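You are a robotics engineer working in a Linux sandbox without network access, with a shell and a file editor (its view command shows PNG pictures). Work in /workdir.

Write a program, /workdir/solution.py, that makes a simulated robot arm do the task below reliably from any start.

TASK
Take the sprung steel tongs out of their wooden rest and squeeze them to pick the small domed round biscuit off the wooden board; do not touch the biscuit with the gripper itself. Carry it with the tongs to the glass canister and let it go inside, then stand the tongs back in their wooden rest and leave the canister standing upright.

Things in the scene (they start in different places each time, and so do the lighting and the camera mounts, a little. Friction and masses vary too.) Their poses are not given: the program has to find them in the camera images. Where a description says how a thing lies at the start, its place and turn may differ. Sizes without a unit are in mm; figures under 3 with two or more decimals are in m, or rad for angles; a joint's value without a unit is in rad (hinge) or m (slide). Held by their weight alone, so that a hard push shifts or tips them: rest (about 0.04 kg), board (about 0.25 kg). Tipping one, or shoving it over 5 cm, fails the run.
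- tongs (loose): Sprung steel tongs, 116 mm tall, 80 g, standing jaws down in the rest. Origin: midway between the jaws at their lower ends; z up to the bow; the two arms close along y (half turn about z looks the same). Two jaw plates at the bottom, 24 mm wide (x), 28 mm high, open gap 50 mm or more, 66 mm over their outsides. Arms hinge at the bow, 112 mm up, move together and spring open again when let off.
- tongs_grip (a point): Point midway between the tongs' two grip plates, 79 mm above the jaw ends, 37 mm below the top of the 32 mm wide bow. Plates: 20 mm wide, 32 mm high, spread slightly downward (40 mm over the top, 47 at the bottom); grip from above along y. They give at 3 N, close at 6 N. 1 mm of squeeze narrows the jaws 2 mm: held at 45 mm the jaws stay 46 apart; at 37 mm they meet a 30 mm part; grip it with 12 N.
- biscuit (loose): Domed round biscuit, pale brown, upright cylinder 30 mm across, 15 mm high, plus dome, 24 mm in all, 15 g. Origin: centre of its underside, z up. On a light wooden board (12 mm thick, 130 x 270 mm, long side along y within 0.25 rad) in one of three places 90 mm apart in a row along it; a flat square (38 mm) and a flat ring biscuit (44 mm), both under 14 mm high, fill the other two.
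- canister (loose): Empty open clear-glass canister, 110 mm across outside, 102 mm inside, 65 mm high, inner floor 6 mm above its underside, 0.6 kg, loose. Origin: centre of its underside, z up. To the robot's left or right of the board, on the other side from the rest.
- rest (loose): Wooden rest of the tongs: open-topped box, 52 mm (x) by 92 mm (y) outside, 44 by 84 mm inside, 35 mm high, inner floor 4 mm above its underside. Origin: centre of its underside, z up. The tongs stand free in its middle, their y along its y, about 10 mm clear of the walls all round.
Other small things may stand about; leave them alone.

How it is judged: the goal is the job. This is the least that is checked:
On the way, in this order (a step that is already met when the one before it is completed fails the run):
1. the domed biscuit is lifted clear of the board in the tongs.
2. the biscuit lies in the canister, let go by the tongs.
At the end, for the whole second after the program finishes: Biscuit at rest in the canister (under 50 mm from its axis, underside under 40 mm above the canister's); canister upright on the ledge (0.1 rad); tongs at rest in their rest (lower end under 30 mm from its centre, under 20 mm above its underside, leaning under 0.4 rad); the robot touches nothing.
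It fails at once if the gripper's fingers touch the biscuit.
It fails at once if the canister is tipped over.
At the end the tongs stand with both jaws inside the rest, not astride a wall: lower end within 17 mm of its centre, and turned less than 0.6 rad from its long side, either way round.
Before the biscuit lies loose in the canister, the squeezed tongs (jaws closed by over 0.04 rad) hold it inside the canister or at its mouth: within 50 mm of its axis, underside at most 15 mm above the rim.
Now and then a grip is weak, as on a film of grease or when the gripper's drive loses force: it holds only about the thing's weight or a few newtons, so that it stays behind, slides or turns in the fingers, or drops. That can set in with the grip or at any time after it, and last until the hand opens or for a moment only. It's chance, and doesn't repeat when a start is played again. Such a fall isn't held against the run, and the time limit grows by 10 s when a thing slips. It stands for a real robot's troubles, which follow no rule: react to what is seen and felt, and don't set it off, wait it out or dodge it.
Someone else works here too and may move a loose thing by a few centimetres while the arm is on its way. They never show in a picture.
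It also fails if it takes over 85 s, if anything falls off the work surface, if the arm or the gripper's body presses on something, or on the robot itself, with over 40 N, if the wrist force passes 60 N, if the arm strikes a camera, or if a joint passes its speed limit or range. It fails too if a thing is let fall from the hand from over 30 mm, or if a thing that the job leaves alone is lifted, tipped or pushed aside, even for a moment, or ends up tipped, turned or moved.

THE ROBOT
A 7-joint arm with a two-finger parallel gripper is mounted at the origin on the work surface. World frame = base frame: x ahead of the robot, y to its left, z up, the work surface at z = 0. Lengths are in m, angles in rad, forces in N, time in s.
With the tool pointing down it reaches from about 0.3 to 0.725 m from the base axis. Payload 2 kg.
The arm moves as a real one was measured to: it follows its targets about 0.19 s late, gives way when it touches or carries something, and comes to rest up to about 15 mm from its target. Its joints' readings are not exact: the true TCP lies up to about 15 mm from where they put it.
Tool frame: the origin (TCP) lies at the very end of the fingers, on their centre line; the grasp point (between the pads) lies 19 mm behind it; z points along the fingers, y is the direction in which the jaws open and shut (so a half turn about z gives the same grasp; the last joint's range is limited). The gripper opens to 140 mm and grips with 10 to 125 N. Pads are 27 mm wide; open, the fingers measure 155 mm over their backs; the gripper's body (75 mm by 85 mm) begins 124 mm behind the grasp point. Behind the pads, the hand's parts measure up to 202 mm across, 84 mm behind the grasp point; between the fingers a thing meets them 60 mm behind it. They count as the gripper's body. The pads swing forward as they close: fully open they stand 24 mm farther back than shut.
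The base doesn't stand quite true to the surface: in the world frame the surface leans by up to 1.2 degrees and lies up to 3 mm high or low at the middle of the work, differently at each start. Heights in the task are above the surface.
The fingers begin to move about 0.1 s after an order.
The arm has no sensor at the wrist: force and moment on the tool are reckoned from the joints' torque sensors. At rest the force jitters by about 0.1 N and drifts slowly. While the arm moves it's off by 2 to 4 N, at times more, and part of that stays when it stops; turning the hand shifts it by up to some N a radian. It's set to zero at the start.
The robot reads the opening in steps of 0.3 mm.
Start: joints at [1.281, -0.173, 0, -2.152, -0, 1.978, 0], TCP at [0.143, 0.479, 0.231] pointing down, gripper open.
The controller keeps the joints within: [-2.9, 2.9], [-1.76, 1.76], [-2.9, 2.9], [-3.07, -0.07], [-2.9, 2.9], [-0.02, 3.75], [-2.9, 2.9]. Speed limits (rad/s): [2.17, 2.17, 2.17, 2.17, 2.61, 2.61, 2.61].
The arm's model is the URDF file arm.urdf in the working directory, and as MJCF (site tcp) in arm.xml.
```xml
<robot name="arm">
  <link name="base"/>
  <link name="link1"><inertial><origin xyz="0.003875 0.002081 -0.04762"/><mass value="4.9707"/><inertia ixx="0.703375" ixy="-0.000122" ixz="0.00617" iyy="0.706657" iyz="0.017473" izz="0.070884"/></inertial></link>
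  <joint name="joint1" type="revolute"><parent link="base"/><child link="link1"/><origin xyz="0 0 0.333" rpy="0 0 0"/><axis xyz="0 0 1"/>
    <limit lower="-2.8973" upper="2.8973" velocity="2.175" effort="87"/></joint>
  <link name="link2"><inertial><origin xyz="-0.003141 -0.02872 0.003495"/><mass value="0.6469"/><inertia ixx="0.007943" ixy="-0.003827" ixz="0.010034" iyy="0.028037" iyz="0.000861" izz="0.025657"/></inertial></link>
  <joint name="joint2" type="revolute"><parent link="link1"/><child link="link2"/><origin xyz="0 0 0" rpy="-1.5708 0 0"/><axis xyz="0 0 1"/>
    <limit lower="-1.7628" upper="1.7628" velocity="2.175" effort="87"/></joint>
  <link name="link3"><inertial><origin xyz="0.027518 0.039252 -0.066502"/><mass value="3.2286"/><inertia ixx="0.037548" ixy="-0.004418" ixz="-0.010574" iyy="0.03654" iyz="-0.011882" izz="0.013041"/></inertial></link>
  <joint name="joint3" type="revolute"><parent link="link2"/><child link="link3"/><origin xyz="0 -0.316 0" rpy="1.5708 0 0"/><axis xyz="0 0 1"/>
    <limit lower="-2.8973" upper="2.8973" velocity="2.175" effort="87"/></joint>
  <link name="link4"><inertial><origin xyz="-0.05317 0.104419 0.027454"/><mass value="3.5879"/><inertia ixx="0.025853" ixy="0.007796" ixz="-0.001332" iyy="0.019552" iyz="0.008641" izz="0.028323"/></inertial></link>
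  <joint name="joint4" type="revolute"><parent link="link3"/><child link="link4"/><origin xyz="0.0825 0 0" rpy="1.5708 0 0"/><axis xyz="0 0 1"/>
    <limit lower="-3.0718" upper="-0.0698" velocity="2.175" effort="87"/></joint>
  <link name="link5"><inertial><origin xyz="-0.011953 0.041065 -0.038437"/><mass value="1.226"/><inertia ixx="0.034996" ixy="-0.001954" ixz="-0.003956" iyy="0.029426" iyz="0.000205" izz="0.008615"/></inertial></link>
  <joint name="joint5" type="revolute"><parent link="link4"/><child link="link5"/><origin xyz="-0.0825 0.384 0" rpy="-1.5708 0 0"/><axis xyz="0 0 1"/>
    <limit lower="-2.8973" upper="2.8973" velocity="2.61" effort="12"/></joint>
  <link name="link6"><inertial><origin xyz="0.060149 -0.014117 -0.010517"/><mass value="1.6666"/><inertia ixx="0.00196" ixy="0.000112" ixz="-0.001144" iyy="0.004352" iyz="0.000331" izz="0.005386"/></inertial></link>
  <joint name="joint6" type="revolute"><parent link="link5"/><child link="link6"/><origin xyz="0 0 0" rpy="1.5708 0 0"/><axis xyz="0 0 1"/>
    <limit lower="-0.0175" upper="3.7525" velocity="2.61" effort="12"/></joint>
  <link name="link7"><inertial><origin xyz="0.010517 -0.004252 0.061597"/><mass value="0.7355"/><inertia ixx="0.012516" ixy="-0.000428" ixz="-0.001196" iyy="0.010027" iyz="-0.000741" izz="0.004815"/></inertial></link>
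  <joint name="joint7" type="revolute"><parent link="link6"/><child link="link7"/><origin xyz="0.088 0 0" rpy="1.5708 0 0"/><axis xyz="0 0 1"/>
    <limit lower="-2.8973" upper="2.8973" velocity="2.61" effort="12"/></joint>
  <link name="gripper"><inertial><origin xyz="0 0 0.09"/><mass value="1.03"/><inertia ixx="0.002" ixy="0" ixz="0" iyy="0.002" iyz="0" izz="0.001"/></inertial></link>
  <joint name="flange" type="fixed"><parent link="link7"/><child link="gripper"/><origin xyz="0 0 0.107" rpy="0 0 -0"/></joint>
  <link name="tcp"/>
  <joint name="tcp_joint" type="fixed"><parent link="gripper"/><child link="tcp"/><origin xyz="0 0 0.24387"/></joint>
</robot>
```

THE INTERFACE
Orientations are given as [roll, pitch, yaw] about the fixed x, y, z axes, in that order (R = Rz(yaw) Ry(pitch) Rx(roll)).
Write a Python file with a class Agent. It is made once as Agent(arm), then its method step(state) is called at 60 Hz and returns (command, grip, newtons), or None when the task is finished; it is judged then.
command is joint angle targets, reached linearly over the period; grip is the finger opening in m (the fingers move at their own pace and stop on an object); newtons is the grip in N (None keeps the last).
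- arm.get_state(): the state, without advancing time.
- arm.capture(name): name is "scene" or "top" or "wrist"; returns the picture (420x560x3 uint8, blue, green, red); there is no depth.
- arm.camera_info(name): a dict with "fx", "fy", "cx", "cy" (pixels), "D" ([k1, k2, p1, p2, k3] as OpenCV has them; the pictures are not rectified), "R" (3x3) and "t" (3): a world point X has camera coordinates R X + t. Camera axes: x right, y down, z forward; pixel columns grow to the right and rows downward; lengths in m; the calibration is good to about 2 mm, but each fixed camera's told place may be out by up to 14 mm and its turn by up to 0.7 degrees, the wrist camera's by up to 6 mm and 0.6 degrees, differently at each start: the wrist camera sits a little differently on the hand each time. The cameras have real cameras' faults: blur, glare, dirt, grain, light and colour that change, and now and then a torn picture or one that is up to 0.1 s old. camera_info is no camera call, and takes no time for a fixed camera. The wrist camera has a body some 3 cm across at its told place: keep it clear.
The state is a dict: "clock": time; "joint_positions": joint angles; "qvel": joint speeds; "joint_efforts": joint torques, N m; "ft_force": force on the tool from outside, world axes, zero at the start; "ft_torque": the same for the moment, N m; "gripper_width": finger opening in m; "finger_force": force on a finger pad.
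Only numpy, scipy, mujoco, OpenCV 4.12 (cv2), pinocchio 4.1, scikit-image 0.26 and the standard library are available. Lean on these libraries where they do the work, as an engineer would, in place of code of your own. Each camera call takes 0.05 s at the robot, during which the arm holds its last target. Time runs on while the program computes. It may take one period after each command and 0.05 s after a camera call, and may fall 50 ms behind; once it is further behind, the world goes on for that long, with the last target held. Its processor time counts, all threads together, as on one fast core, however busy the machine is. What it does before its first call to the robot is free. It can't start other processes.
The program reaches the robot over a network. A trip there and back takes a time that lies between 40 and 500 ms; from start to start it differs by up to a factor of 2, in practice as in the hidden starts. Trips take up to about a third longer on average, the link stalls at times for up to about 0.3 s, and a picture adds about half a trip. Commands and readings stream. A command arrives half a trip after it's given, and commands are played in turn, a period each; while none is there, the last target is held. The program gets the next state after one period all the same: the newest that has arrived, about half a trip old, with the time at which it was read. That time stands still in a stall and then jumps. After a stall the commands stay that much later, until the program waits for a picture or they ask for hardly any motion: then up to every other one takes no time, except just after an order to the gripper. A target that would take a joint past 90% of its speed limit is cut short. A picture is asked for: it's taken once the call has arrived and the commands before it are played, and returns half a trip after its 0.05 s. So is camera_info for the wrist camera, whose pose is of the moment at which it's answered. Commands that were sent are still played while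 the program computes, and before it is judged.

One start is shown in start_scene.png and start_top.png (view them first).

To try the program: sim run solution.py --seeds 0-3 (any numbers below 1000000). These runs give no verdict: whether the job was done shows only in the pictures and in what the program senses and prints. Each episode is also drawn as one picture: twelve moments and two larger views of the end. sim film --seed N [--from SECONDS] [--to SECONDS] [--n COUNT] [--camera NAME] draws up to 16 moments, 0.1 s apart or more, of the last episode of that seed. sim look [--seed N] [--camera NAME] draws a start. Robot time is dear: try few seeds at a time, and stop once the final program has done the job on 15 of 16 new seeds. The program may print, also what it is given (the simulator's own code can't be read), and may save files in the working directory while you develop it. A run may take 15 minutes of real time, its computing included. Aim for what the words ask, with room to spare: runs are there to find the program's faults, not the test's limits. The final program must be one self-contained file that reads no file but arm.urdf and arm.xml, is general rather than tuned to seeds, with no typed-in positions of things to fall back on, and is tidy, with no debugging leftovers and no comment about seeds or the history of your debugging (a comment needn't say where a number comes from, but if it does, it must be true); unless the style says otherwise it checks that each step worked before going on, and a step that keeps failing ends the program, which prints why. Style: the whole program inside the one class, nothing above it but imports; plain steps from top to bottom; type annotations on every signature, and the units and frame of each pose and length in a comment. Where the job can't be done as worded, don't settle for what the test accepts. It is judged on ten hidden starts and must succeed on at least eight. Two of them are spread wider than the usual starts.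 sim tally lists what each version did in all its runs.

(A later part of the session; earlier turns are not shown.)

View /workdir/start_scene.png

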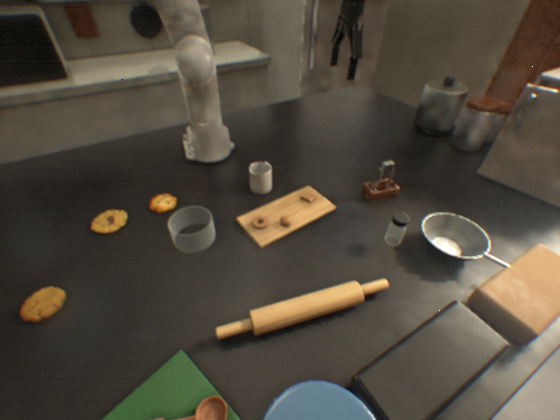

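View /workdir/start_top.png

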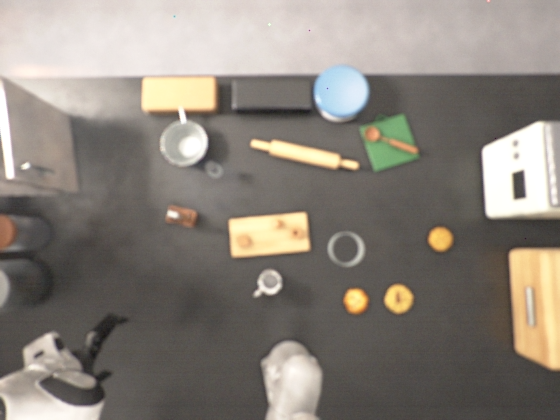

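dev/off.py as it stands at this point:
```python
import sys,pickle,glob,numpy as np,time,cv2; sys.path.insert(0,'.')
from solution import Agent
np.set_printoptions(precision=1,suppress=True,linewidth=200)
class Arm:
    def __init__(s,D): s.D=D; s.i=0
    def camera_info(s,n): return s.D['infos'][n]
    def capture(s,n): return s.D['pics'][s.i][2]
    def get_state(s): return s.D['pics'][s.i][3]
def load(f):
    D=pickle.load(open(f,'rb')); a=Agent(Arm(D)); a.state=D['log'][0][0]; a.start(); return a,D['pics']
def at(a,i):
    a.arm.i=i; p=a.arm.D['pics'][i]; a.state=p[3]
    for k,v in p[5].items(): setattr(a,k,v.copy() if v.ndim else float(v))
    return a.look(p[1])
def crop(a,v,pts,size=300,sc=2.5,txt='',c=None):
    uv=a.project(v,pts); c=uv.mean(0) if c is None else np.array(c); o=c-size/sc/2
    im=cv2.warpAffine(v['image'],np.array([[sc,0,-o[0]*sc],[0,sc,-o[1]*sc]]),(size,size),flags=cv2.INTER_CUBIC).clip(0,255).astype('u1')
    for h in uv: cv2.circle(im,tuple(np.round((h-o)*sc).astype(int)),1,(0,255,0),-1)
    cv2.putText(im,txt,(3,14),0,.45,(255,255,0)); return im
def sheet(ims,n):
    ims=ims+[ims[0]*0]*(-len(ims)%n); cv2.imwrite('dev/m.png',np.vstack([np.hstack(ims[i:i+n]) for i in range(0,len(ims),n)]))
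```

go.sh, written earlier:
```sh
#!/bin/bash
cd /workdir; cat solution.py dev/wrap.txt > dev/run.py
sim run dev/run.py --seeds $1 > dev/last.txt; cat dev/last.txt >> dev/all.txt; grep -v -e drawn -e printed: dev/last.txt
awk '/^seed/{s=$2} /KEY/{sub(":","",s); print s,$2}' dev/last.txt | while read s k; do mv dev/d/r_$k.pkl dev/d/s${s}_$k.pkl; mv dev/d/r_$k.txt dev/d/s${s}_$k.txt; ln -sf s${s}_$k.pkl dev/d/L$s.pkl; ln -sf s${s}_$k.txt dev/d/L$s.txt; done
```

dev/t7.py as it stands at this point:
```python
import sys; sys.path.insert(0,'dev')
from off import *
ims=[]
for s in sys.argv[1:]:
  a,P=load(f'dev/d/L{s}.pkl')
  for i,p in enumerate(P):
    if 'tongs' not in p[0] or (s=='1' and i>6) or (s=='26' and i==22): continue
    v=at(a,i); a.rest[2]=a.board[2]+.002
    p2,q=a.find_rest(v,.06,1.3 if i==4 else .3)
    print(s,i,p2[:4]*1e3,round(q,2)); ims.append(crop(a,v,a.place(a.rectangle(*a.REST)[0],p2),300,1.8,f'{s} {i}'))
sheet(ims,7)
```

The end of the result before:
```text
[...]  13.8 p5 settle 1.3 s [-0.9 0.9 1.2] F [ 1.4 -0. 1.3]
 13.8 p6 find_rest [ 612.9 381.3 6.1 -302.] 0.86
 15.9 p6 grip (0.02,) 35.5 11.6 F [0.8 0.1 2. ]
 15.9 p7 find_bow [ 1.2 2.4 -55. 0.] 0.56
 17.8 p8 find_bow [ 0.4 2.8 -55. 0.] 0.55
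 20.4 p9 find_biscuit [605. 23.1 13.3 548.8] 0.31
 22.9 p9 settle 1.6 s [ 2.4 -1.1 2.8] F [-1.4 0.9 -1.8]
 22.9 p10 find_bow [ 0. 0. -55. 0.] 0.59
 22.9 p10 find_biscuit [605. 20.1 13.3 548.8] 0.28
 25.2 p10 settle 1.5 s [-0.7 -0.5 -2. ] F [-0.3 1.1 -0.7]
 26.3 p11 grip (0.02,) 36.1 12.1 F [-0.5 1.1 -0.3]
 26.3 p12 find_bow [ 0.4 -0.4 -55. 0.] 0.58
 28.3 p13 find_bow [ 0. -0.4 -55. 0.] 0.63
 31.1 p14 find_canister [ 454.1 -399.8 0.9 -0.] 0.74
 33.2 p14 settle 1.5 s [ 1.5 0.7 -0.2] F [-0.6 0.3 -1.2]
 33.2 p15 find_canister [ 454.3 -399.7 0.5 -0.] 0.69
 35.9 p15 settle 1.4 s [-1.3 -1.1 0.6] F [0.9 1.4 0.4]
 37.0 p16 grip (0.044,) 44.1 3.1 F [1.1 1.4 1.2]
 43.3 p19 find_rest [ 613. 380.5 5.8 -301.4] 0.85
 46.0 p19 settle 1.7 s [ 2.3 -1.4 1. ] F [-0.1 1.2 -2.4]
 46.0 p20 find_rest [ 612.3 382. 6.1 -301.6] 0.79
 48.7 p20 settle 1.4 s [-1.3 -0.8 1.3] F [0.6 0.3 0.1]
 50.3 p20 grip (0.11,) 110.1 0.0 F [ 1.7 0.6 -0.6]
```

```bash
cd /workdir; python - <<'E'
import sys; sys.path.insert(0,'dev')
from off import *
ims=[]
for s in range(5,11):
  P=pickle.load(open(f'dev/d/L{s}.pkl','rb'))['pics']
  for i in (10,11,13,18,21): 
    im=cv2.resize(P[i][2][150:320,160:340],None,fx=1.8,fy=1.8,interpolation=cv2.INTER_CUBIC); cv2.putText(im,f'{s} {i}',(3,14),0,.5,(0,255,0)); ims.append(im)
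sheet(ims,5)
E
sim tally
```

View /workdir/dev/m.png

```text
version 1, dev/p0.py: 2 runs, on seeds 1-2; peak wrist force 0 N, highest fall 0 mm, largest shift of a thing to be left alone 0 mm
version 2, dev/p1.py: 4 runs, on seeds 2,9,11,16; peak wrist force 61 N, highest fall 0 mm, largest shift of a thing to be left alone 0 mm
version 3, dev/p2.py: 9 runs, on seeds 5-6,9,13-14,18-19,22,27; peak wrist force 0 N, highest fall 0 mm, largest shift of a thing to be left alone 0 mm
version 4, dev/p3.py: 2 runs, on seeds 23,26; peak wrist force 3 N, highest fall 0 mm, largest shift of a thing to be left alone 0 mm
version 5, dev/run.py: 1 runs, on seeds 26; peak wrist force 14 N, highest fall 2 mm, largest shift of a thing to be left alone 0 mm
version 6, dev/run.py: 3 runs, on seeds 1,11,23; peak wrist force 5 N, highest fall 1 mm, largest shift of a thing to be left alone 0 mm
version 7, dev/run.py: 4 runs, on seeds 1-4; peak wrist force 4 N, highest fall 2 mm, largest shift of a thing to be left alone 0 mm
version 8, dev/run.py: 6 runs, on seeds 5-10; peak wrist force 4 N, highest fall 2 mm, largest shift of a thing to be left alone 0 mm
The program as it stands hasn't run.
```

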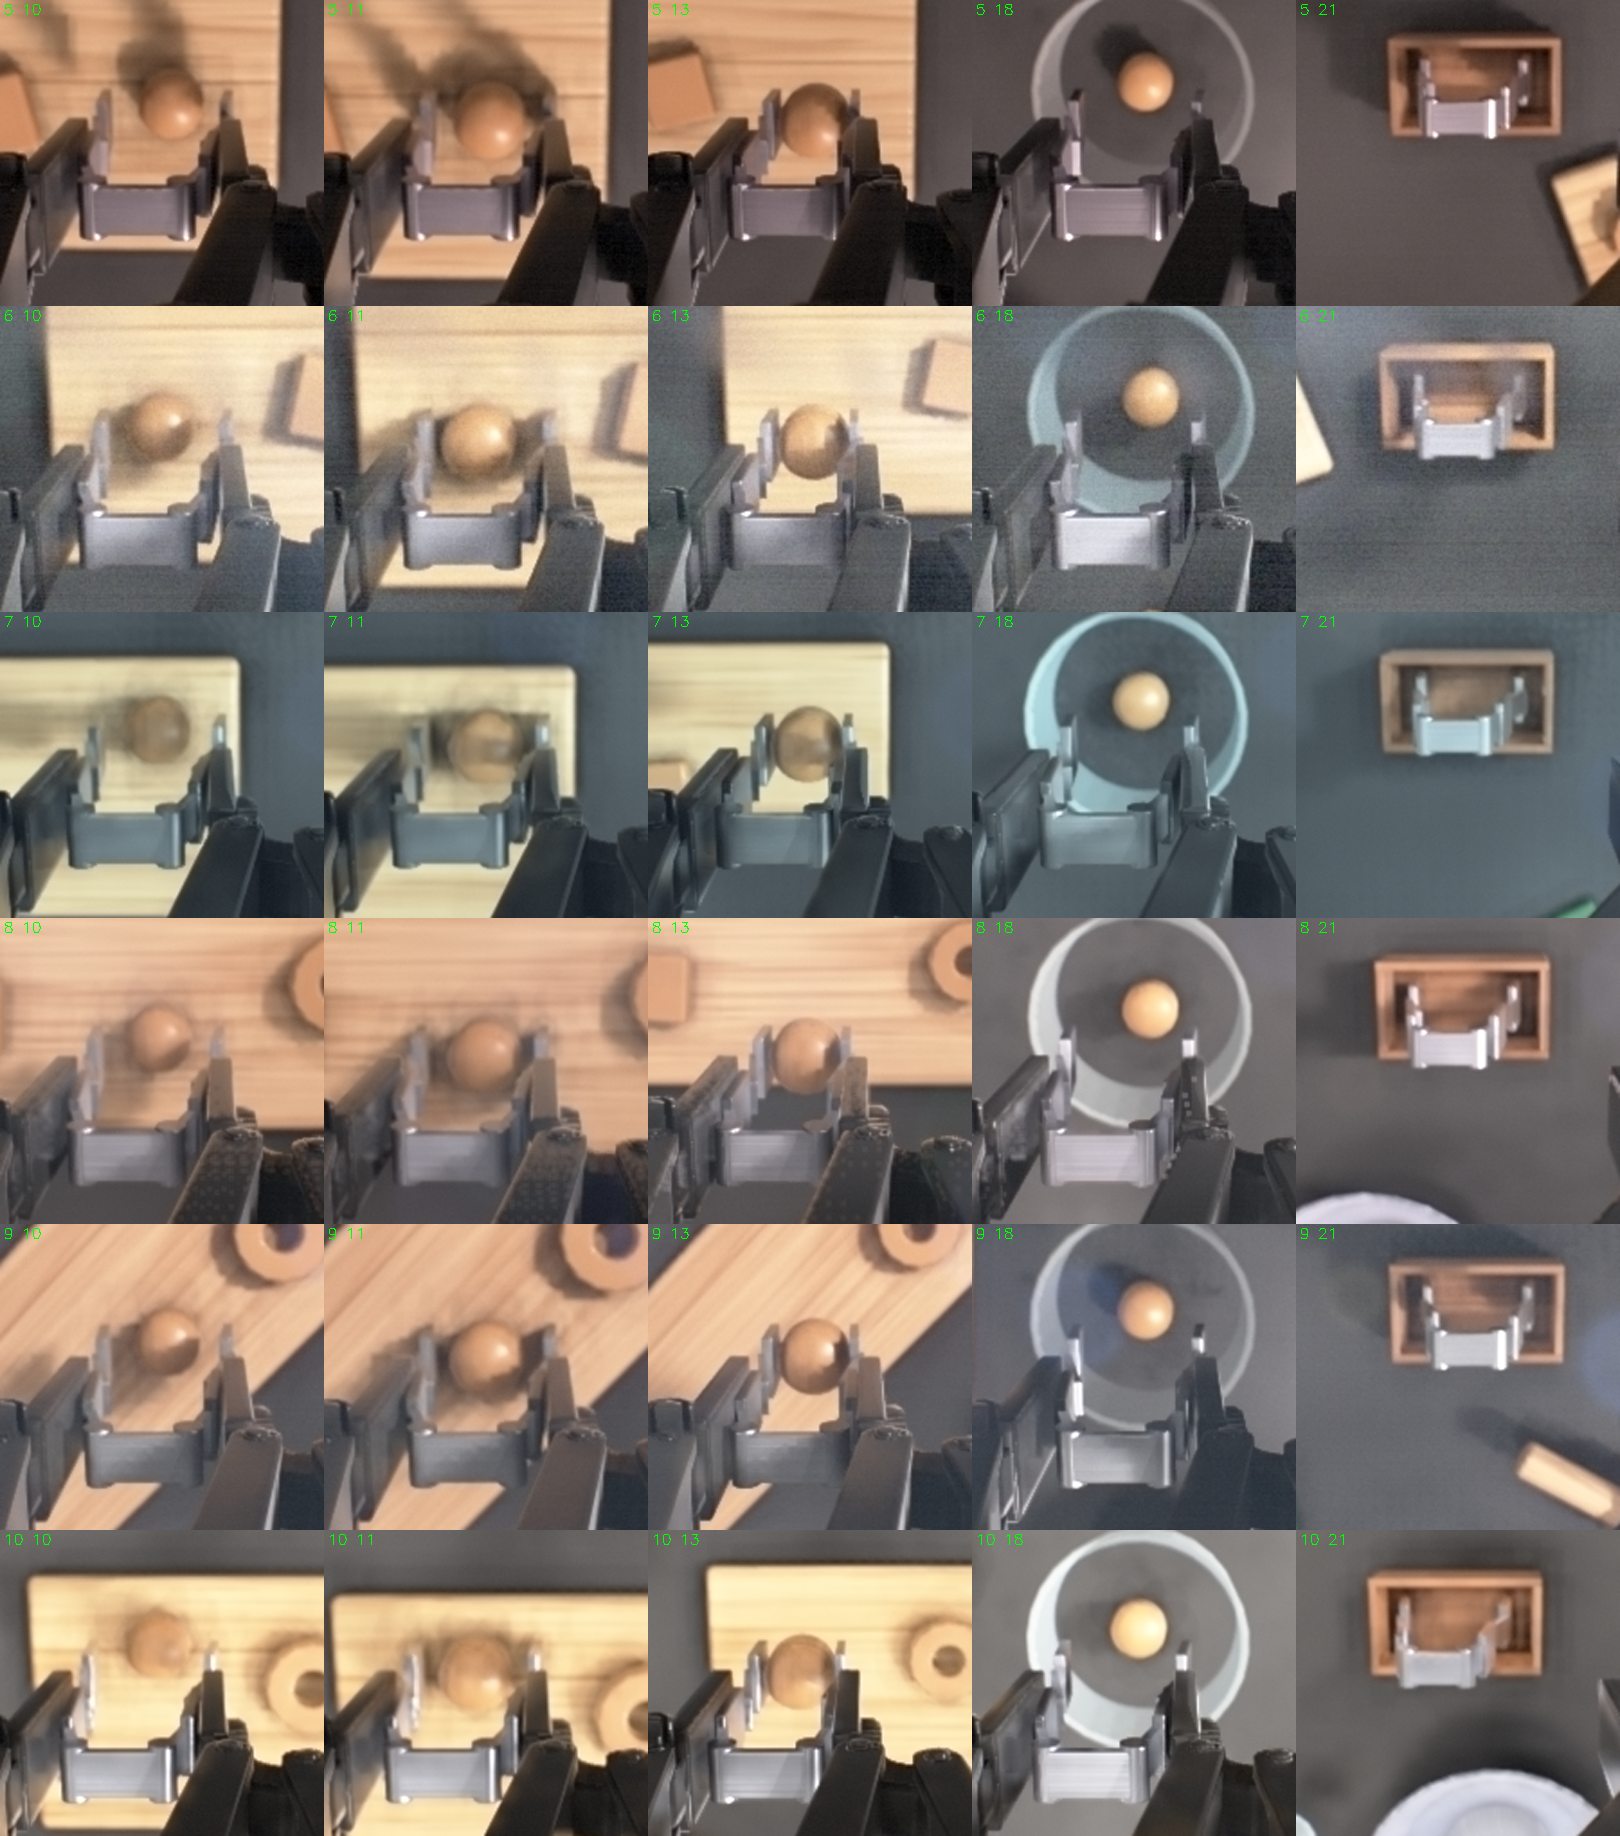

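```bash
cd /workdir; cp solution.py dev/v1.py; cat solution.py dev/wrap.txt > dev/run.py; cat >> dev/run.py <<'E'

def _pick(s):
    end = s.board[1] + np.sign(s.rest[1] - s.board[1]) * .135
    spot = np.r_[(s.rest[0] + s.board[0]) / 2 - .07, (s.rest[1] + end) / 2, s.board[2], 0.3, 0, 0]
    s.note('spot', spot * 1e3)
    yield from s.move(s.above(spot, .17), .3)
    yield from s.move(s.above(spot, .085), .3, .15); yield from s.rest_arm()
    yield from s.grip(.14); s.look()
    for x, y, z, yaw in ((0, 0, .17, .3), (.05, .03, .2, .3), (.04, -.04, .16, 0)):
        yield from s.move(s.above(spot, z, x, y), yaw); yield from s.rest_arm(); s.look()
    s.opening = 0.0
    yield from s.move(s.above(spot, .16, -.05), .3)
    yield from s.move(s.above(spot, .105, -.05), .3)
    yield from s.move(s.above(spot, .105, .03), .3, .08)
    s.opening = .14
    for x, y, z, yaw in ((.1, 0, .17, .3), (.06, .04, .2, -.3), (.12, 0.02, .08, .3)):
        yield from s.move(s.above(spot, z, x, y), yaw); yield from s.rest_arm(); s.look()
    raise RuntimeError('probe done')
Agent.pick_biscuit = _pick
E
sed -n '3,$p' dev/go.sh > dev/go2.sh; bash dev/go2.sh 12,7; python - <<'E'
import sys; sys.path.insert(0,'dev')
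from off import *
ims=[]
for s in (12,7):
  P=pickle.load(open(f'dev/d/L{s}.pkl','rb'))['pics']
  for i in range(10,16): ims.append(cv2.resize(P[i][2][70:340,130:400],None,fx=2,fy=2,interpolation=cv2.INTER_CUBIC))
sheet(ims,3)
E
```

View /workdir/dev/m.png

```text
seed 12: ran (35.14 s, 1.94 s of it while the program computed)
  peaks (forces smoothed over 0.04 s; joint_speed as a share of its limit): {'wrist_N': 3.52, 'joint_speed': 0.43}
    KEY 21939901004
    Stopped: probe done
seed 7: ran (36.86 s, 1.88 s of it while the program computed)
  peaks (forces smoothed over 0.04 s; joint_speed as a share of its limit): {'wrist_N': 3.15, 'joint_speed': 0.42}
    KEY 21939852641
    Stopped: probe done
2 run
```

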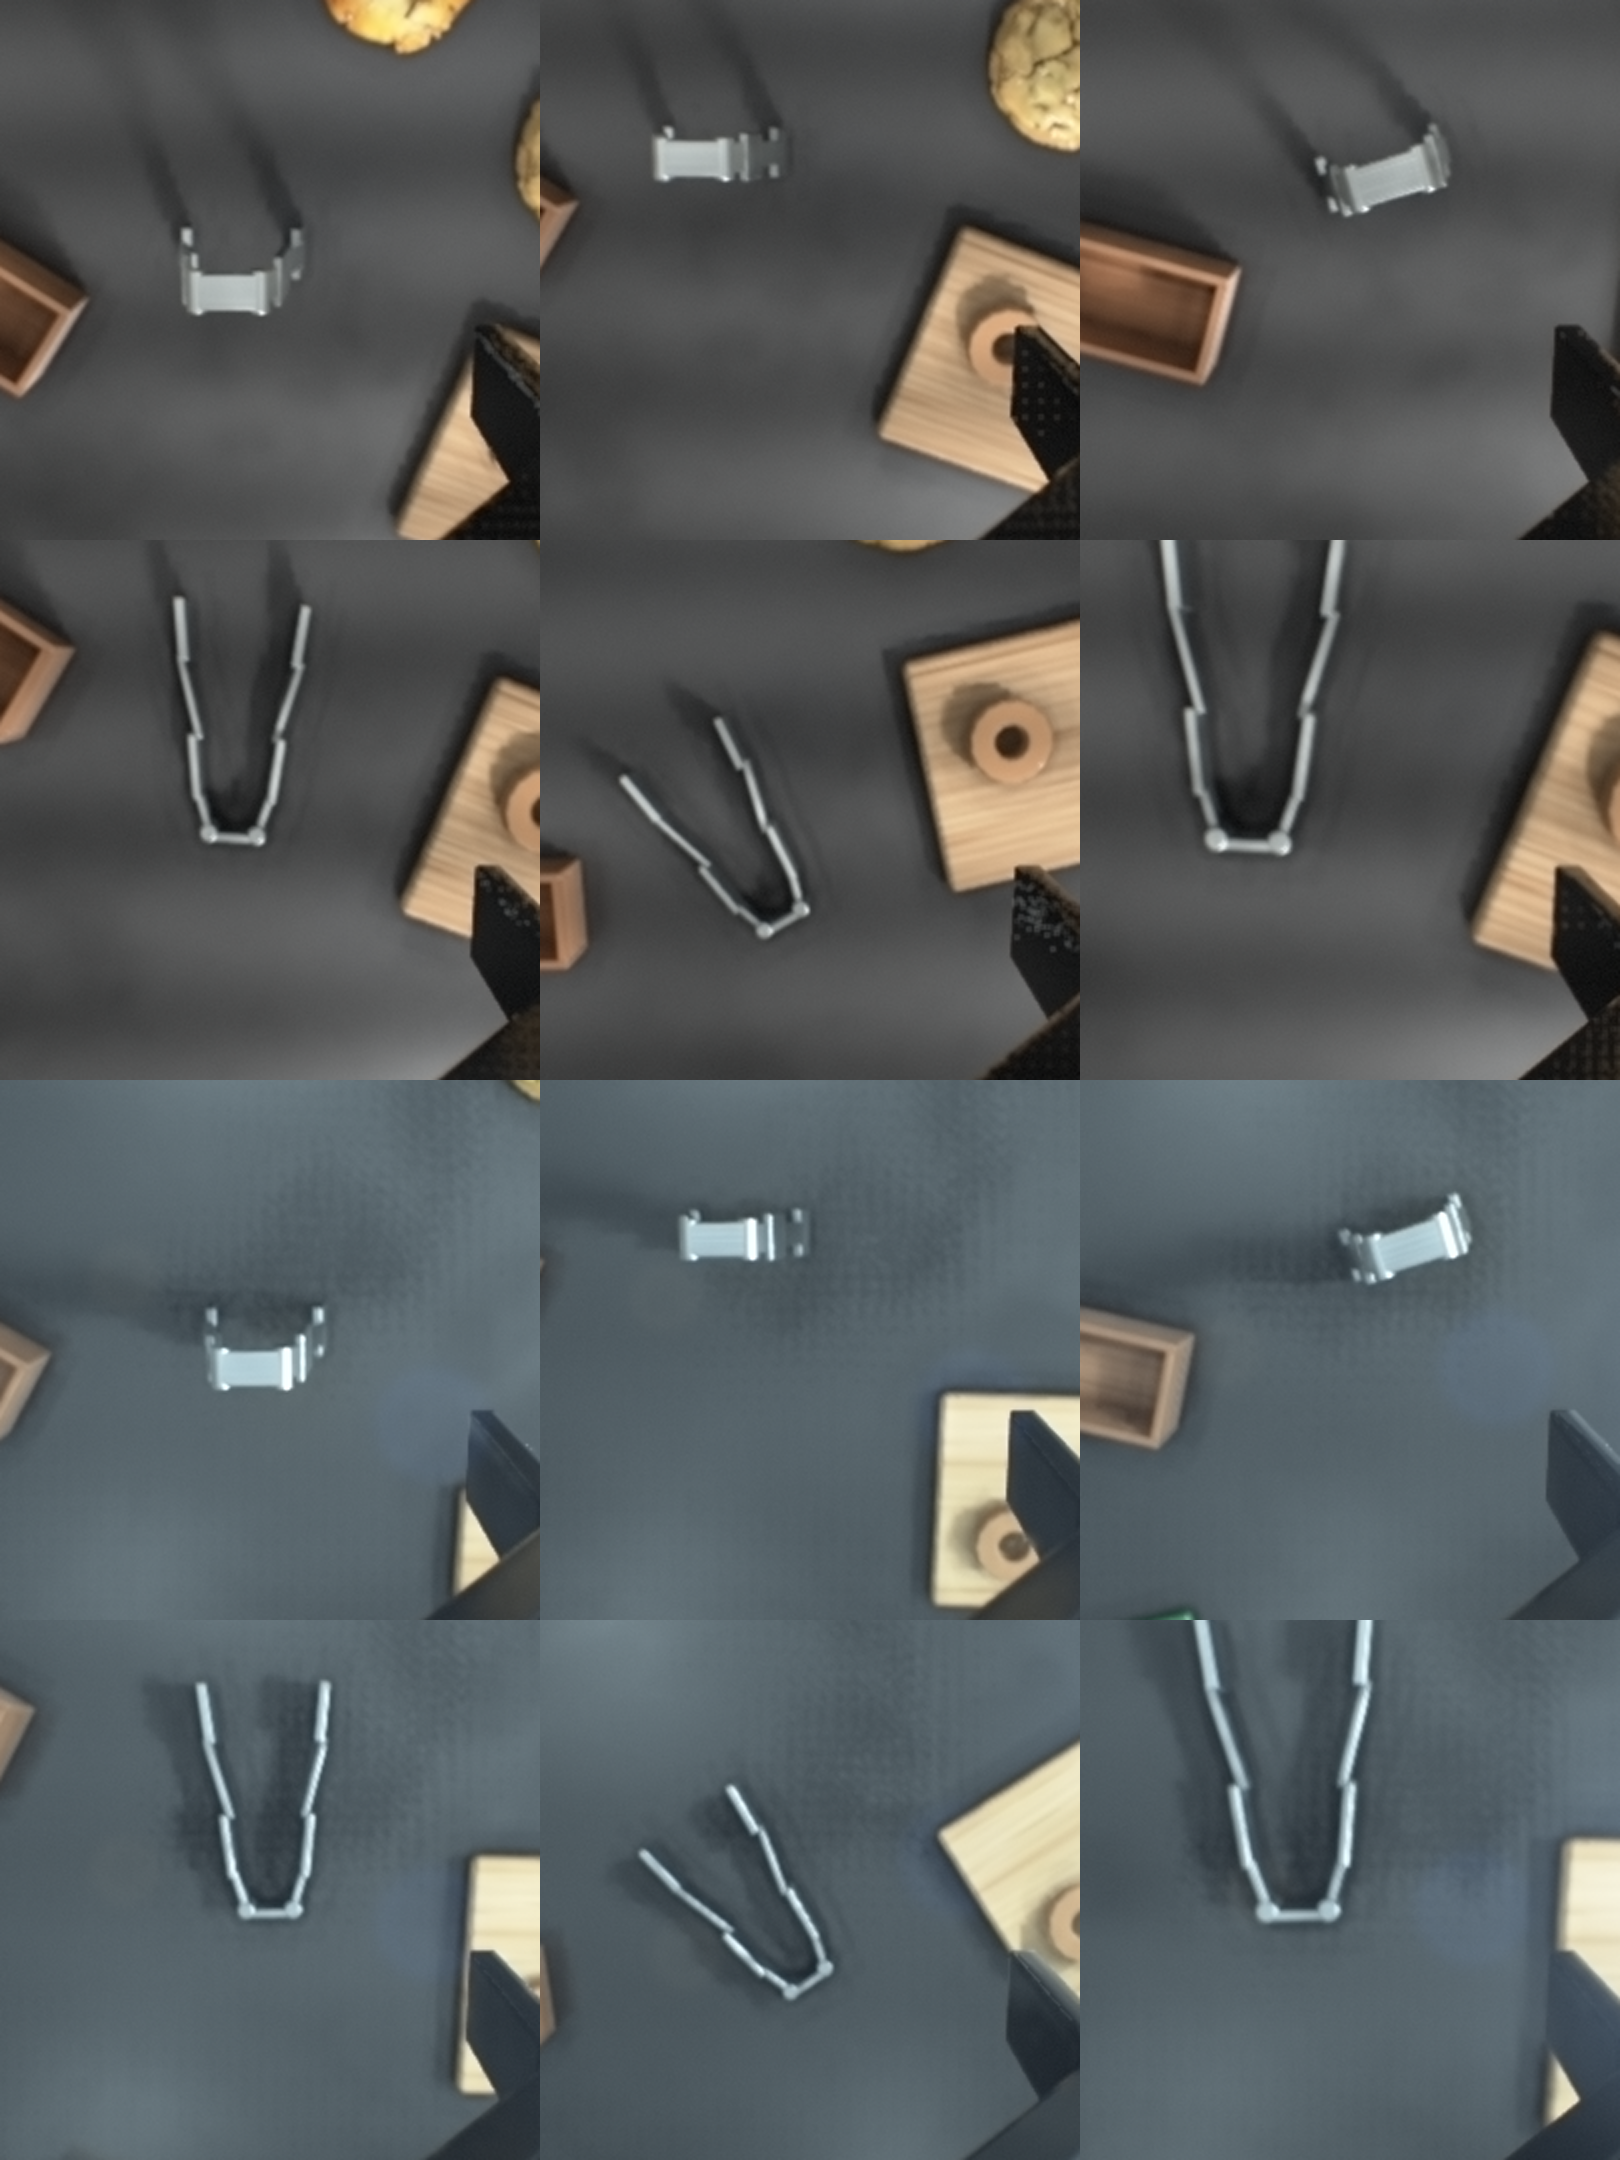

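```bash
cd /workdir; grep -h -B2 find_fingers dev/d/L*.txt | grep refine | awk 'NR%2==1'; cat > dev/t13.py <<'E'
import sys; sys.path.insert(0,'dev')
from off import *
def strips(a,S,sp=.003):
    E=[]
    for p,q,w in S:
        p,q=np.array(p,float),np.array(q,float); n=np.cross([0,0,1],(q-p)/np.linalg.norm(q-p))
        E+=[(p+s*w*n,q+s*w*n,s*n) for s in (1,-1)]
    return a.segments(E,sp)
a,P=load('dev/d/L12.pkl')
prof=[((0,30.3),(28,27.5)),((29,29),(63,19)),((63,21.5),(95,18)),((95,17),(112,12)),((114,12),(114,0))]
lying=strips(a,[(((p[0]-79)/1e3,s*p[1]/1e3,.02),((q[0]-79)/1e3,s*q[1]/1e3,.02),.002) for p,q in prof for s in (1,-1)])
bow=a.rectangle(.0075,.0155,.116)
tops=[strips(a,[((-w,s*y,z),(w,s*y,z),.002) for s in (1,-1)],.002) for w,y,z in ((.01,.018,.095),(.012,.0275,.028))]
ims=[]
for s in (12,7):
  a,P=load(f'dev/d/L{s}.pkl')
  for i in range(10,16):
    v=at(a,i); near=np.r_[a.goal[:2]-[.03,0],a.board[2],0,0,0]; t=time.time()
    p,q=a.search(v,[lying],near,.11,np.pi,.002,(1,0,0)); t=time.time()-t
    p1,q1=a.search(v,[bow],near,.11,1.57,.0015,(1,0,0)); p2,q2=a.search(v,tops+[bow],near,.11,1.57,.0015)
    print(s,i,p[:4]*1e3,round(q,2),p1[:4]*1e3,round(q1,2),p2[:4]*1e3,round(q2,2),round(t,2))
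    ims.append(crop(a,v,a.place(lying[0],p) if i>12 else a.place(np.vstack([bow[0][::3],tops[0][0],tops[1][0]]),p2),330,2.2 if i>12 else 4))
sheet(ims,6)
for s in (11,23,26,2,3,4,5,6,7,8,9,10,12):
  a,P=load(sorted(glob.glob(f'dev/d/s{s}_*.pkl'))[0]); o=[]
  for i in (4,5,21):
    if i>=len(P) or (s==26 and i==21): continue
    v=at(a,i); r=a.find_rest(v,.06,1.3 if i==4 else .2)[0]; n=r+[0,0,.004,0,0,0]
    p1,q1=a.search(v,[bow],n,.07,.6,.001,(1,0,0)); p2,q2=a.search(v,tops+[bow],n,.07,.6,.001)
    o+=[(p1-r)[[0,1,3]]*1e3,round(q1,2),(p2-r)[[0,1,3]]*1e3,round(q2,2),'|']
  print(s,*o)
E
python dev/t13.py
```

View /workdir/dev/m.png

```text
  6.2 p3 refine [-0.3  3.7 -3.5 -6.6 -0.   0. ] 0.66
  6.0 p3 refine [ 2.1  3.7 -0.1  2.9  0.  -0. ] 0.54
  6.4 p3 refine [ 3.9 -2.8 -0.2  7.   0.  -0. ] 0.54
  5.8 p3 refine [-3.2  0.6 -6.5  2.6  0.  -0. ] 0.63
  6.5 p3 refine [ 3.5 -1.8 -2.4 11.9  0.  -0. ] 0.61
  5.5 p3 refine [ 0.2 -1.2 -7.8  8.7  0.   0. ] 0.49
  6.2 p3 refine [ 2.4  1.3 -4.2  0.9 -0.  -0. ] 0.5
  7.1 p3 refine [-1.3 -0.3 -6.1  5.6  0.  -0. ] 0.54
  6.2 p3 refine [-2.  -0.6  0.6  1.3  0.  -0. ] 0.66
  6.7 p3 refine [-5.7 -1.8 -0.2  5.5  0.  -0. ] 0.71
  5.5 p3 refine [-0.5 -2.  -7.   1.2  0.   0. ] 0.61
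  6.0 p3 refine [-0.4  1.1 -3.8  1.1  0.  -0. ] 0.55
  6.4 p3 refine [ 0.3  1.4 -3.7  9.4  0.  -0. ] 0.63
  6.0 p3 refine [-1.3 -2.9 -4.1  2.3  0.  -0. ] 0.62
12 10 [ 404.7 -338.9    2.8 1147.9] 0.23 [ 363.7 -263.4    2.8  301.9] 0.88 [ 365.2 -264.9    2.8  301.9] 0.6 0.81
12 11 [  359.6  -109.5     2.8 -1329.1] 0.27 [ 362.1 -262.     2.8  301.9] 0.88 [ 333.6 -119.5    2.8 1570. ] 0.54 0.8
12 12 [ 428.7 -377.3    2.8 1450. ] 0.37 [ 362.7 -259.8    2.8  301.9] 0.89 [ 362.7 -258.3    2.8  301.9] 0.64 0.79
12 13 [ 446.2 -239.4    2.8  241.7] 0.91 [ 393.2 -148.4    2.8 1268.1] 0.62 [ 384.2 -254.9    2.8  241.5] 0.62 0.77
12 14 [ 446.1 -241.     2.8  241.7] 0.86 [ 415.1 -302.     2.8 1388.8] 0.62 [ 337.1 -108.5    2.8 1570. ] 0.63 0.75
12 15 [ 447.4 -238.4    2.8  241.7] 0.84 [  445.4  -150.4     2.8 -1449.2] 0.69 [ 388.4 -244.9    2.8  241.5] 0.48 0.78
7 10 [ 448.1 -214.3    4.5 1570.8] 0.23 [ 453.6 -200.8    4.5  241.5] 0.87 [ 455.1 -200.8    4.5  362.3] 0.56 0.78
7 11 [ 459.  -222.8    4.5 1872.9] 0.25 [ 453.5 -199.3    4.5  301.9] 0.87 [ 455.  -202.3    4.5  301.9] 0.55 0.78
7 12 [ 524.1 -332.7    4.5 1450. ] 0.35 [ 454.1 -198.7    4.5  301.9] 0.9 [ 455.6 -198.7    4.5  301.9] 0.65 0.79
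7 13 [ 535.6 -172.7    4.5  302.1] 0.91 [ 513.1 -276.2    4.5 1388.8] 0.61 [ 474.1 -187.7    4.5  301.9] 0.66 0.8
7 14 [ 533.6 -174.3    4.5  302.1] 0.88 [499.1 -59.3   4.5 301.9] 0.63 [ 530.6 -159.8    4.5  181.2] 0.49 0.81
7 15 [ 534.8 -171.7    4.5  302.1] 0.85 [ 517.3 -257.2    4.5 1388.8] 0.75 [ 481.3 -179.2    4.5  301.9] 0.59 0.8
11 [1. 1. 0.] 0.92 [1. 0. 0.] 0.63 | [1. 0. 0.] 0.78 [1. 2. 0.] 0.64 | [-3.  3.  0.] 0.84 [-3.  2.  0.] 0.65 |
23 [0. 0. 0.] 0.85 [0. 1. 0.] 0.7 | [0. 1. 0.] 0.87 [0. 1. 0.] 0.68 | [-1.  0.  0.] 0.88 [-2.  1.  0.] 0.66 |
26 [0. 0. 0.] 0.87 [0. 0. 0.] 0.69 | [0. 0. 0.] 0.85 [-1.  0.  0.] 0.63 |
2 [ 0. -2.  0.] 0.89 [  0.  -1. -60.] 0.65 | [ 0. -3.  0.] 0.75 [ 0. -3.  0.] 0.58 | [ 1. -2.  0.] 0.83 [ 0. -2.  0.] 0.63 |
3 [-3. -1.  0.] 0.88 [ -2.   0. -60.] 0.73 | [-3.  0.  0.] 0.84 [  -3.   -6. -120.] 0.66 | [-1.  3.  0.] 0.87 [  0.   5. -60.] 0.6 |
4 [ 1. -1.  0.] 0.91 [ 0. -1.  0.] 0.66 | [ 2. -1.  0.] 0.87 [ 1. -1.  0.] 0.64 | [0. 2. 0.] 0.86 [-1.  3.  0.] 0.7 |
5 [  0.   0. -60.] 0.85 [0. 0. 0.] 0.66 | [0. 0. 0.] 0.85 [ 0.  0. 60.] 0.66 | [-2.  0.  0.] 0.84 [-2. -1.  0.] 0.73 |
6 [0. 0. 0.] 0.85 [  0.   0. -60.] 0.71 | [0. 0. 0.] 0.85 [0. 1. 0.] 0.65 | [0. 1. 0.] 0.86 [-1.  1.  0.] 0.65 |
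7 [-1.  0.  0.] 0.89 [ -1.   0. -60.] 0.73 | [-1.  0.  0.] 0.88 [ -2.  -1. -60.] 0.61 | [-3.  2.  0.] 0.89 [-2.  1.  0.] 0.68 |
8 [0. 1. 0.] 0.86 [0. 1. 0.] 0.66 | [  0.   0. -60.] 0.87 [-1. -1.  0.] 0.64 | [0. 0. 0.] 0.87 [-1.  2.  0.] 0.68 |
9 [ 1.  2. 60.] 0.85 [0. 2. 0.] 0.65 | [1. 2. 0.] 0.86 [0. 3. 0.] 0.64 | [-1.  1.  0.] 0.84 [-2.  3.  0.] 0.64 |
10 [0. 0. 0.] 0.86 [0. 0. 0.] 0.62 | [ 0.  0. 60.] 0.86 [  0.   0. -60.] 0.7 | [ 0. -2. 60.] 0.79 [ 0. -1.  0.] 0.66 |
12 [-1.  2.  0.] 0.85 [-1.  2.  0.] 0.62 | [-1.  2.  0.] 0.86 [0. 3. 0.] 0.65 |
```

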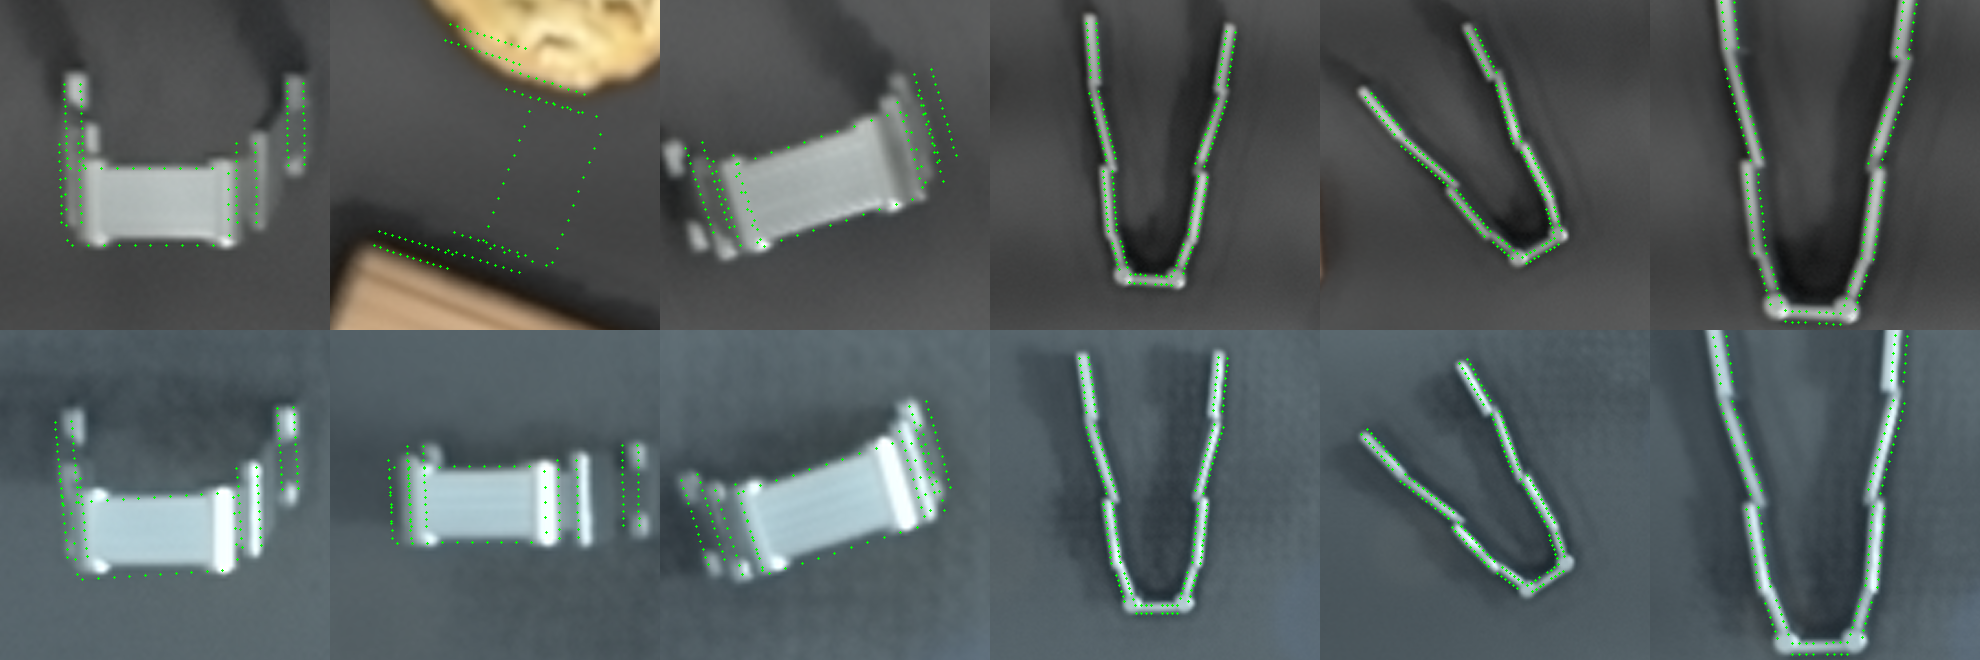

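```bash
cd /workdir; cat > dev/t14.py <<'E'
import sys; sys.path.insert(0,'dev')
from off import *
for s in (11,23,26,2,3,4,5,6,7,8,9,10):
  f=sorted(glob.glob(f'dev/d/s{s}_*.pkl'))[0]; a,P=load(f); o=[]; b=[]; c=[]
  for i in range(7,len(P)-1):
    if P[i][1]!='wrist': continue
    v=at(a,i); T=np.diag([1,-1,-1,1.]); h=v|{'projection':a.lenses['wrist'][0]@a.mount[:3]@T}
    if i==7 or i in (8,9,10,13,14,15,19,20):
      p,q=a.search(h,[a.rectangle(.007,.0145,0)],np.array([-.005,0,.057,0,0,0]),.013,0,.0005,(1,0,0)); o.append(f'{p[0]*1e3:5.1f},{p[1]*1e3:4.1f}:{q:.2f}')
    if i in (8,9,12,13,14,15,18,19):
      p,q=a.search(h,[a.circle(.015,0)],np.array([0,0,-.05,0,0,0]),.01,0,.001,(.5,-1.5,1)); b.append(f'{i}:{p[0]*1e3:3.0f},{p[1]*1e3:3.0f}:{q:.2f}')
  I=[i for i,p in enumerate(P) if 'deliver' in p[0]]
  for i in (I[-1],I[-1]+1):
    v=at(a,i); p,q=a.search(v,[a.circle(.015,.018)],np.r_[a.goal[:2],a.board[2],0,0,0],.12,0,.001,(-1,0,1)); c.append(f'{(p-a.canister)[:2]*1e3} {q:.2f}')
  L=pickle.load(open(f,'rb'))['log']; w=np.array([l[0]['gripper_width'] for l in L]); ff=np.array([l[0]['finger_force'] for l in L]); t=np.array([l[0]['clock'] for l in L])
  k=(t>P[12][3]['clock'])&(t<P[16][3]['clock']); k2=(t>P[7][3]['clock'])&(t<P[9][3]['clock'])
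  print(s,*o,'\n   ',*b,'\n   ',*c,np.unique(w[k])*1e3,np.unique(w[k2])*1e3,ff[k].min().round(1),ff[k2].min().round(1))
E
python dev/t14.py
```

```text
11  -2.5, 3.0:0.46  -2.5, 0.0:0.49  -2.0, 1.5:0.59  -2.0, 1.5:0.69  -1.0, 1.0:0.66  -1.0, 1.5:0.73  -1.0, 1.5:0.64  -1.5, 2.5:0.55  -1.5, 2.5:0.53 
    8:  7,  1:0.21 9: -1,  1:0.26 12: -2,  0:0.38 13: -3,  0:0.63 14: -3,  0:0.53 15: -2,  0:0.58 18:  0, -2:0.19 19:  5,  2:0.16 
    [-2.  4.] 0.99 [127.8 679.6] 0.57 [36.1] [34.  34.3 34.6 34.9] 13.1 11.6
23  -0.5, 1.0:0.39  -0.5, 1.0:0.38   0.0, 2.0:0.38  -0.5, 1.5:0.49   0.0, 2.5:0.45   0.5, 2.5:0.38   0.0, 2.5:0.42  -0.5, 1.0:0.37  -0.5, 1.0:0.32 
    8:  8,  0:0.16 9:  9, -1:0.23 12: -5, -2:0.26 13: -3, -1:0.41 14: -4, -1:0.33 15: -3, -2:0.37 18:  4,  6:0.23 19:  7, -1:0.13 
    [-1.  3.] 0.99 [-107.2  609. ] 0.54 [35.8] [34.  34.3 34.6 34.9] 13.6 11.7
26  -5.0, 1.5:0.53  -5.0, 1.5:0.63  -5.0, 1.5:0.41  -3.0, 0.5:0.45   4.5, 0.5:0.41  -4.5, 1.5:0.36  -5.0, 2.0:0.61  -4.5, 1.5:0.72  -5.0, 1.5:0.63 
    8:  4, -8:0.12 9:  9, -1:0.25 12: -5, -5:0.22 13: -5,  0:0.22 14: -5,  1:0.25 15: -5,  1:0.57 18: -7,  3:0.82 19: -5, -7:0.14 
    [-3.  6.] 0.99 [-35.6 535.9] 0.56 [36.1 44.1] [44.1] 3.1 3.1
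2   2.0,-4.5:0.50   1.5,-3.5:0.44   1.5,-0.5:0.44   1.0, 0.0:0.44   1.5,-0.5:0.34   2.0, 0.5:0.53   2.0, 0.5:0.52   1.5,-3.5:0.39   2.0,-3.5:0.51 
    8:  9,  3:0.18 9: -9,  2:0.16 12: -7,  2:0.23 13:  8,  5:0.15 14:  1, -4:0.17 15:  7,  3:0.29 18: -1,  4:0.29 19:  2,  2:0.13 
    [ 11. -59.] 0.61 [-179.7  629.7] 0.46 [34.] [34.  34.3 34.6 34.9 35.2] 11.8 11.6
3  -3.0, 2.5:0.68  -2.5, 2.5:0.68  -3.0, 2.5:0.52  -2.5, 2.0:0.63  -3.0, 2.5:0.57  -3.0, 4.5:0.58  -3.0, 4.5:0.40  -2.5, 2.5:0.67  -3.0, 2.5:0.68 
    8: -8,  5:0.22 9:  6,  5:0.07 12: -3,  1:0.37 13: -1,  3:0.47 14: -2,  1:0.50 15: -2,  1:0.50 18:  0, -1:0.10 19: -9,  4:0.17 
    [-1.  5.] 0.99 [  76.8 -604.5] 0.62 [36.1] [34.  34.3 34.6 34.9 35.2] 14.2 11.6
4   2.0, 1.0:0.46   1.5,-3.5:0.49   2.0, 1.0:0.41 -13.0, 3.5:0.29   2.0, 1.0:0.43   2.0, 1.0:0.47   1.0, 1.5:0.46   1.5,-3.5:0.46   1.5, 1.5:0.46 
    8:  8,  1:0.17 9:  0, -5:0.11 12: -2, -1:0.34 13: -1, -1:0.52 14: -1, -1:0.52 15: -1, -1:0.52 18:  5,  1:0.22 19: -9, -2:0.18 
    [3. 5.] 0.99 [ -6.3 465.1] 0.52 [36.1] [34.  34.3 34.9 35.2 35.5] 14.3 11.5
5  -1.5, 1.0:0.72  -1.5, 1.0:0.68  -1.0, 1.0:0.39   1.5, 2.0:0.42  -1.0, 1.5:0.46  -1.5, 1.0:0.57  -1.5, 1.0:0.57  -1.5, 1.0:0.69  -1.5, 1.0:0.65 
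    8: -9,  3:0.22 9:  7, -2:0.15 12:  8, -2:0.29 13:  8, -2:0.31 14:  0,  0:0.47 15:  0,  0:0.48 18: -9,  4:0.28 19: -7,  1:0.21 
    [ 4. -1.] 0.99 [-146.6 -471.1] 0.66 [36.1] [34.  34.3 34.9 35.2] 14.1 11.6
6  -2.0, 3.0:0.56  -2.0, 3.5:0.55  -1.5, 3.5:0.44  -1.0, 3.5:0.40  -1.0, 3.5:0.35  -1.5, 4.5:0.51  -1.5, 4.5:0.53  -2.0, 3.5:0.56  -2.0,-2.5:0.57 
    8: -7,  7:0.23 9: -9,  0:0.10 12: -2,  1:0.34 13: -1,  2:0.48 14: -1,  2:0.43 15: -2,  1:0.43 18: -4, -7:0.17 19: -7,  7:0.22 
    [0. 3.] 0.98 [-170.   556.4] 0.70 [35.8] [34.  34.3 34.6 34.9] 14.2 11.7
7  -3.0, 1.5:0.48  -3.0, 2.0:0.50  -3.0, 1.0:0.35 -17.0, 4.0:0.37  -3.0, 2.0:0.37  -3.5, 1.0:0.31  -3.5, 1.0:0.32  -3.0, 2.0:0.50  -3.5, 2.0:0.50 
    8:  8,  3:0.18 9: -1, -3:0.08 12: -2, -1:0.38 13: -2,  1:0.49 14: -3,  0:0.41 15: -3,  0:0.42 18:  3,  1:0.19 19: -9, -4:0.18 
    [-1.  0.] 0.99 [  11.9 -769.8] 0.65 [36.1] [34.  34.3 34.6 34.9 35.2] 13.8 11.7
8   0.0, 2.0:0.37  -1.0, 5.0:0.34  -1.0, 3.0:0.48  -0.5, 3.0:0.48  -1.5, 3.0:0.48  -0.5, 2.0:0.56   0.0, 2.0:0.48   0.0, 1.0:0.35   0.0, 4.0:0.38 
    8: -9,  4:0.20 9: -9, -2:0.16 12: -2, -1:0.28 13: -2,  0:0.34 14: -1,  0:0.49 15: -1,  0:0.51 18: -1,  6:0.17 19: -8,  5:0.24 
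    [2. 3.] 0.99 [131.8 674.2] 0.62 [36.1] [34.  34.3 34.6 34.9] 14.2 11.7
9   0.0, 2.0:0.63   0.0, 2.0:0.67  -0.5, 2.0:0.52 -15.0, 3.5:0.38 -15.0, 0.0:0.25   0.0, 1.5:0.60   0.0, 1.5:0.52  -0.5, 2.0:0.66  -0.5, 2.0:0.63 
    8:  9,  2:0.13 9: -8,  0:0.21 12: -1, -1:0.25 13: -2,  0:0.37 14:  1, -1:0.60 15:  1,  0:0.62 18: -5, -7:0.13 19: -9,  4:0.17 
    [2. 0.] 0.99 [  50.  -540.1] 0.60 [36.1] [34.  34.3 34.6 34.9 35.2] 13.7 11.6
10   0.0, 2.0:0.53  -0.5, 2.0:0.44   0.5, 1.5:0.57   0.5, 1.5:0.46   0.5, 1.5:0.60   0.0, 1.5:0.60   0.5, 1.5:0.55  -0.5, 2.5:0.39  -0.5, 2.0:0.54 
    8: -9, -1:0.18 9: -1, -4:0.10 12:  1, -2:0.27 13:  0, -1:0.47 14: -1, -1:0.40 15:  0, -1:0.41 18:  1,  1:0.21 19: -8,  4:0.21 
    [ 1. -3.] 0.99 [172.9 764.4] 0.52 [36.1] [34.  34.3 34.6 35.2 35.5] 12.0 11.6
```

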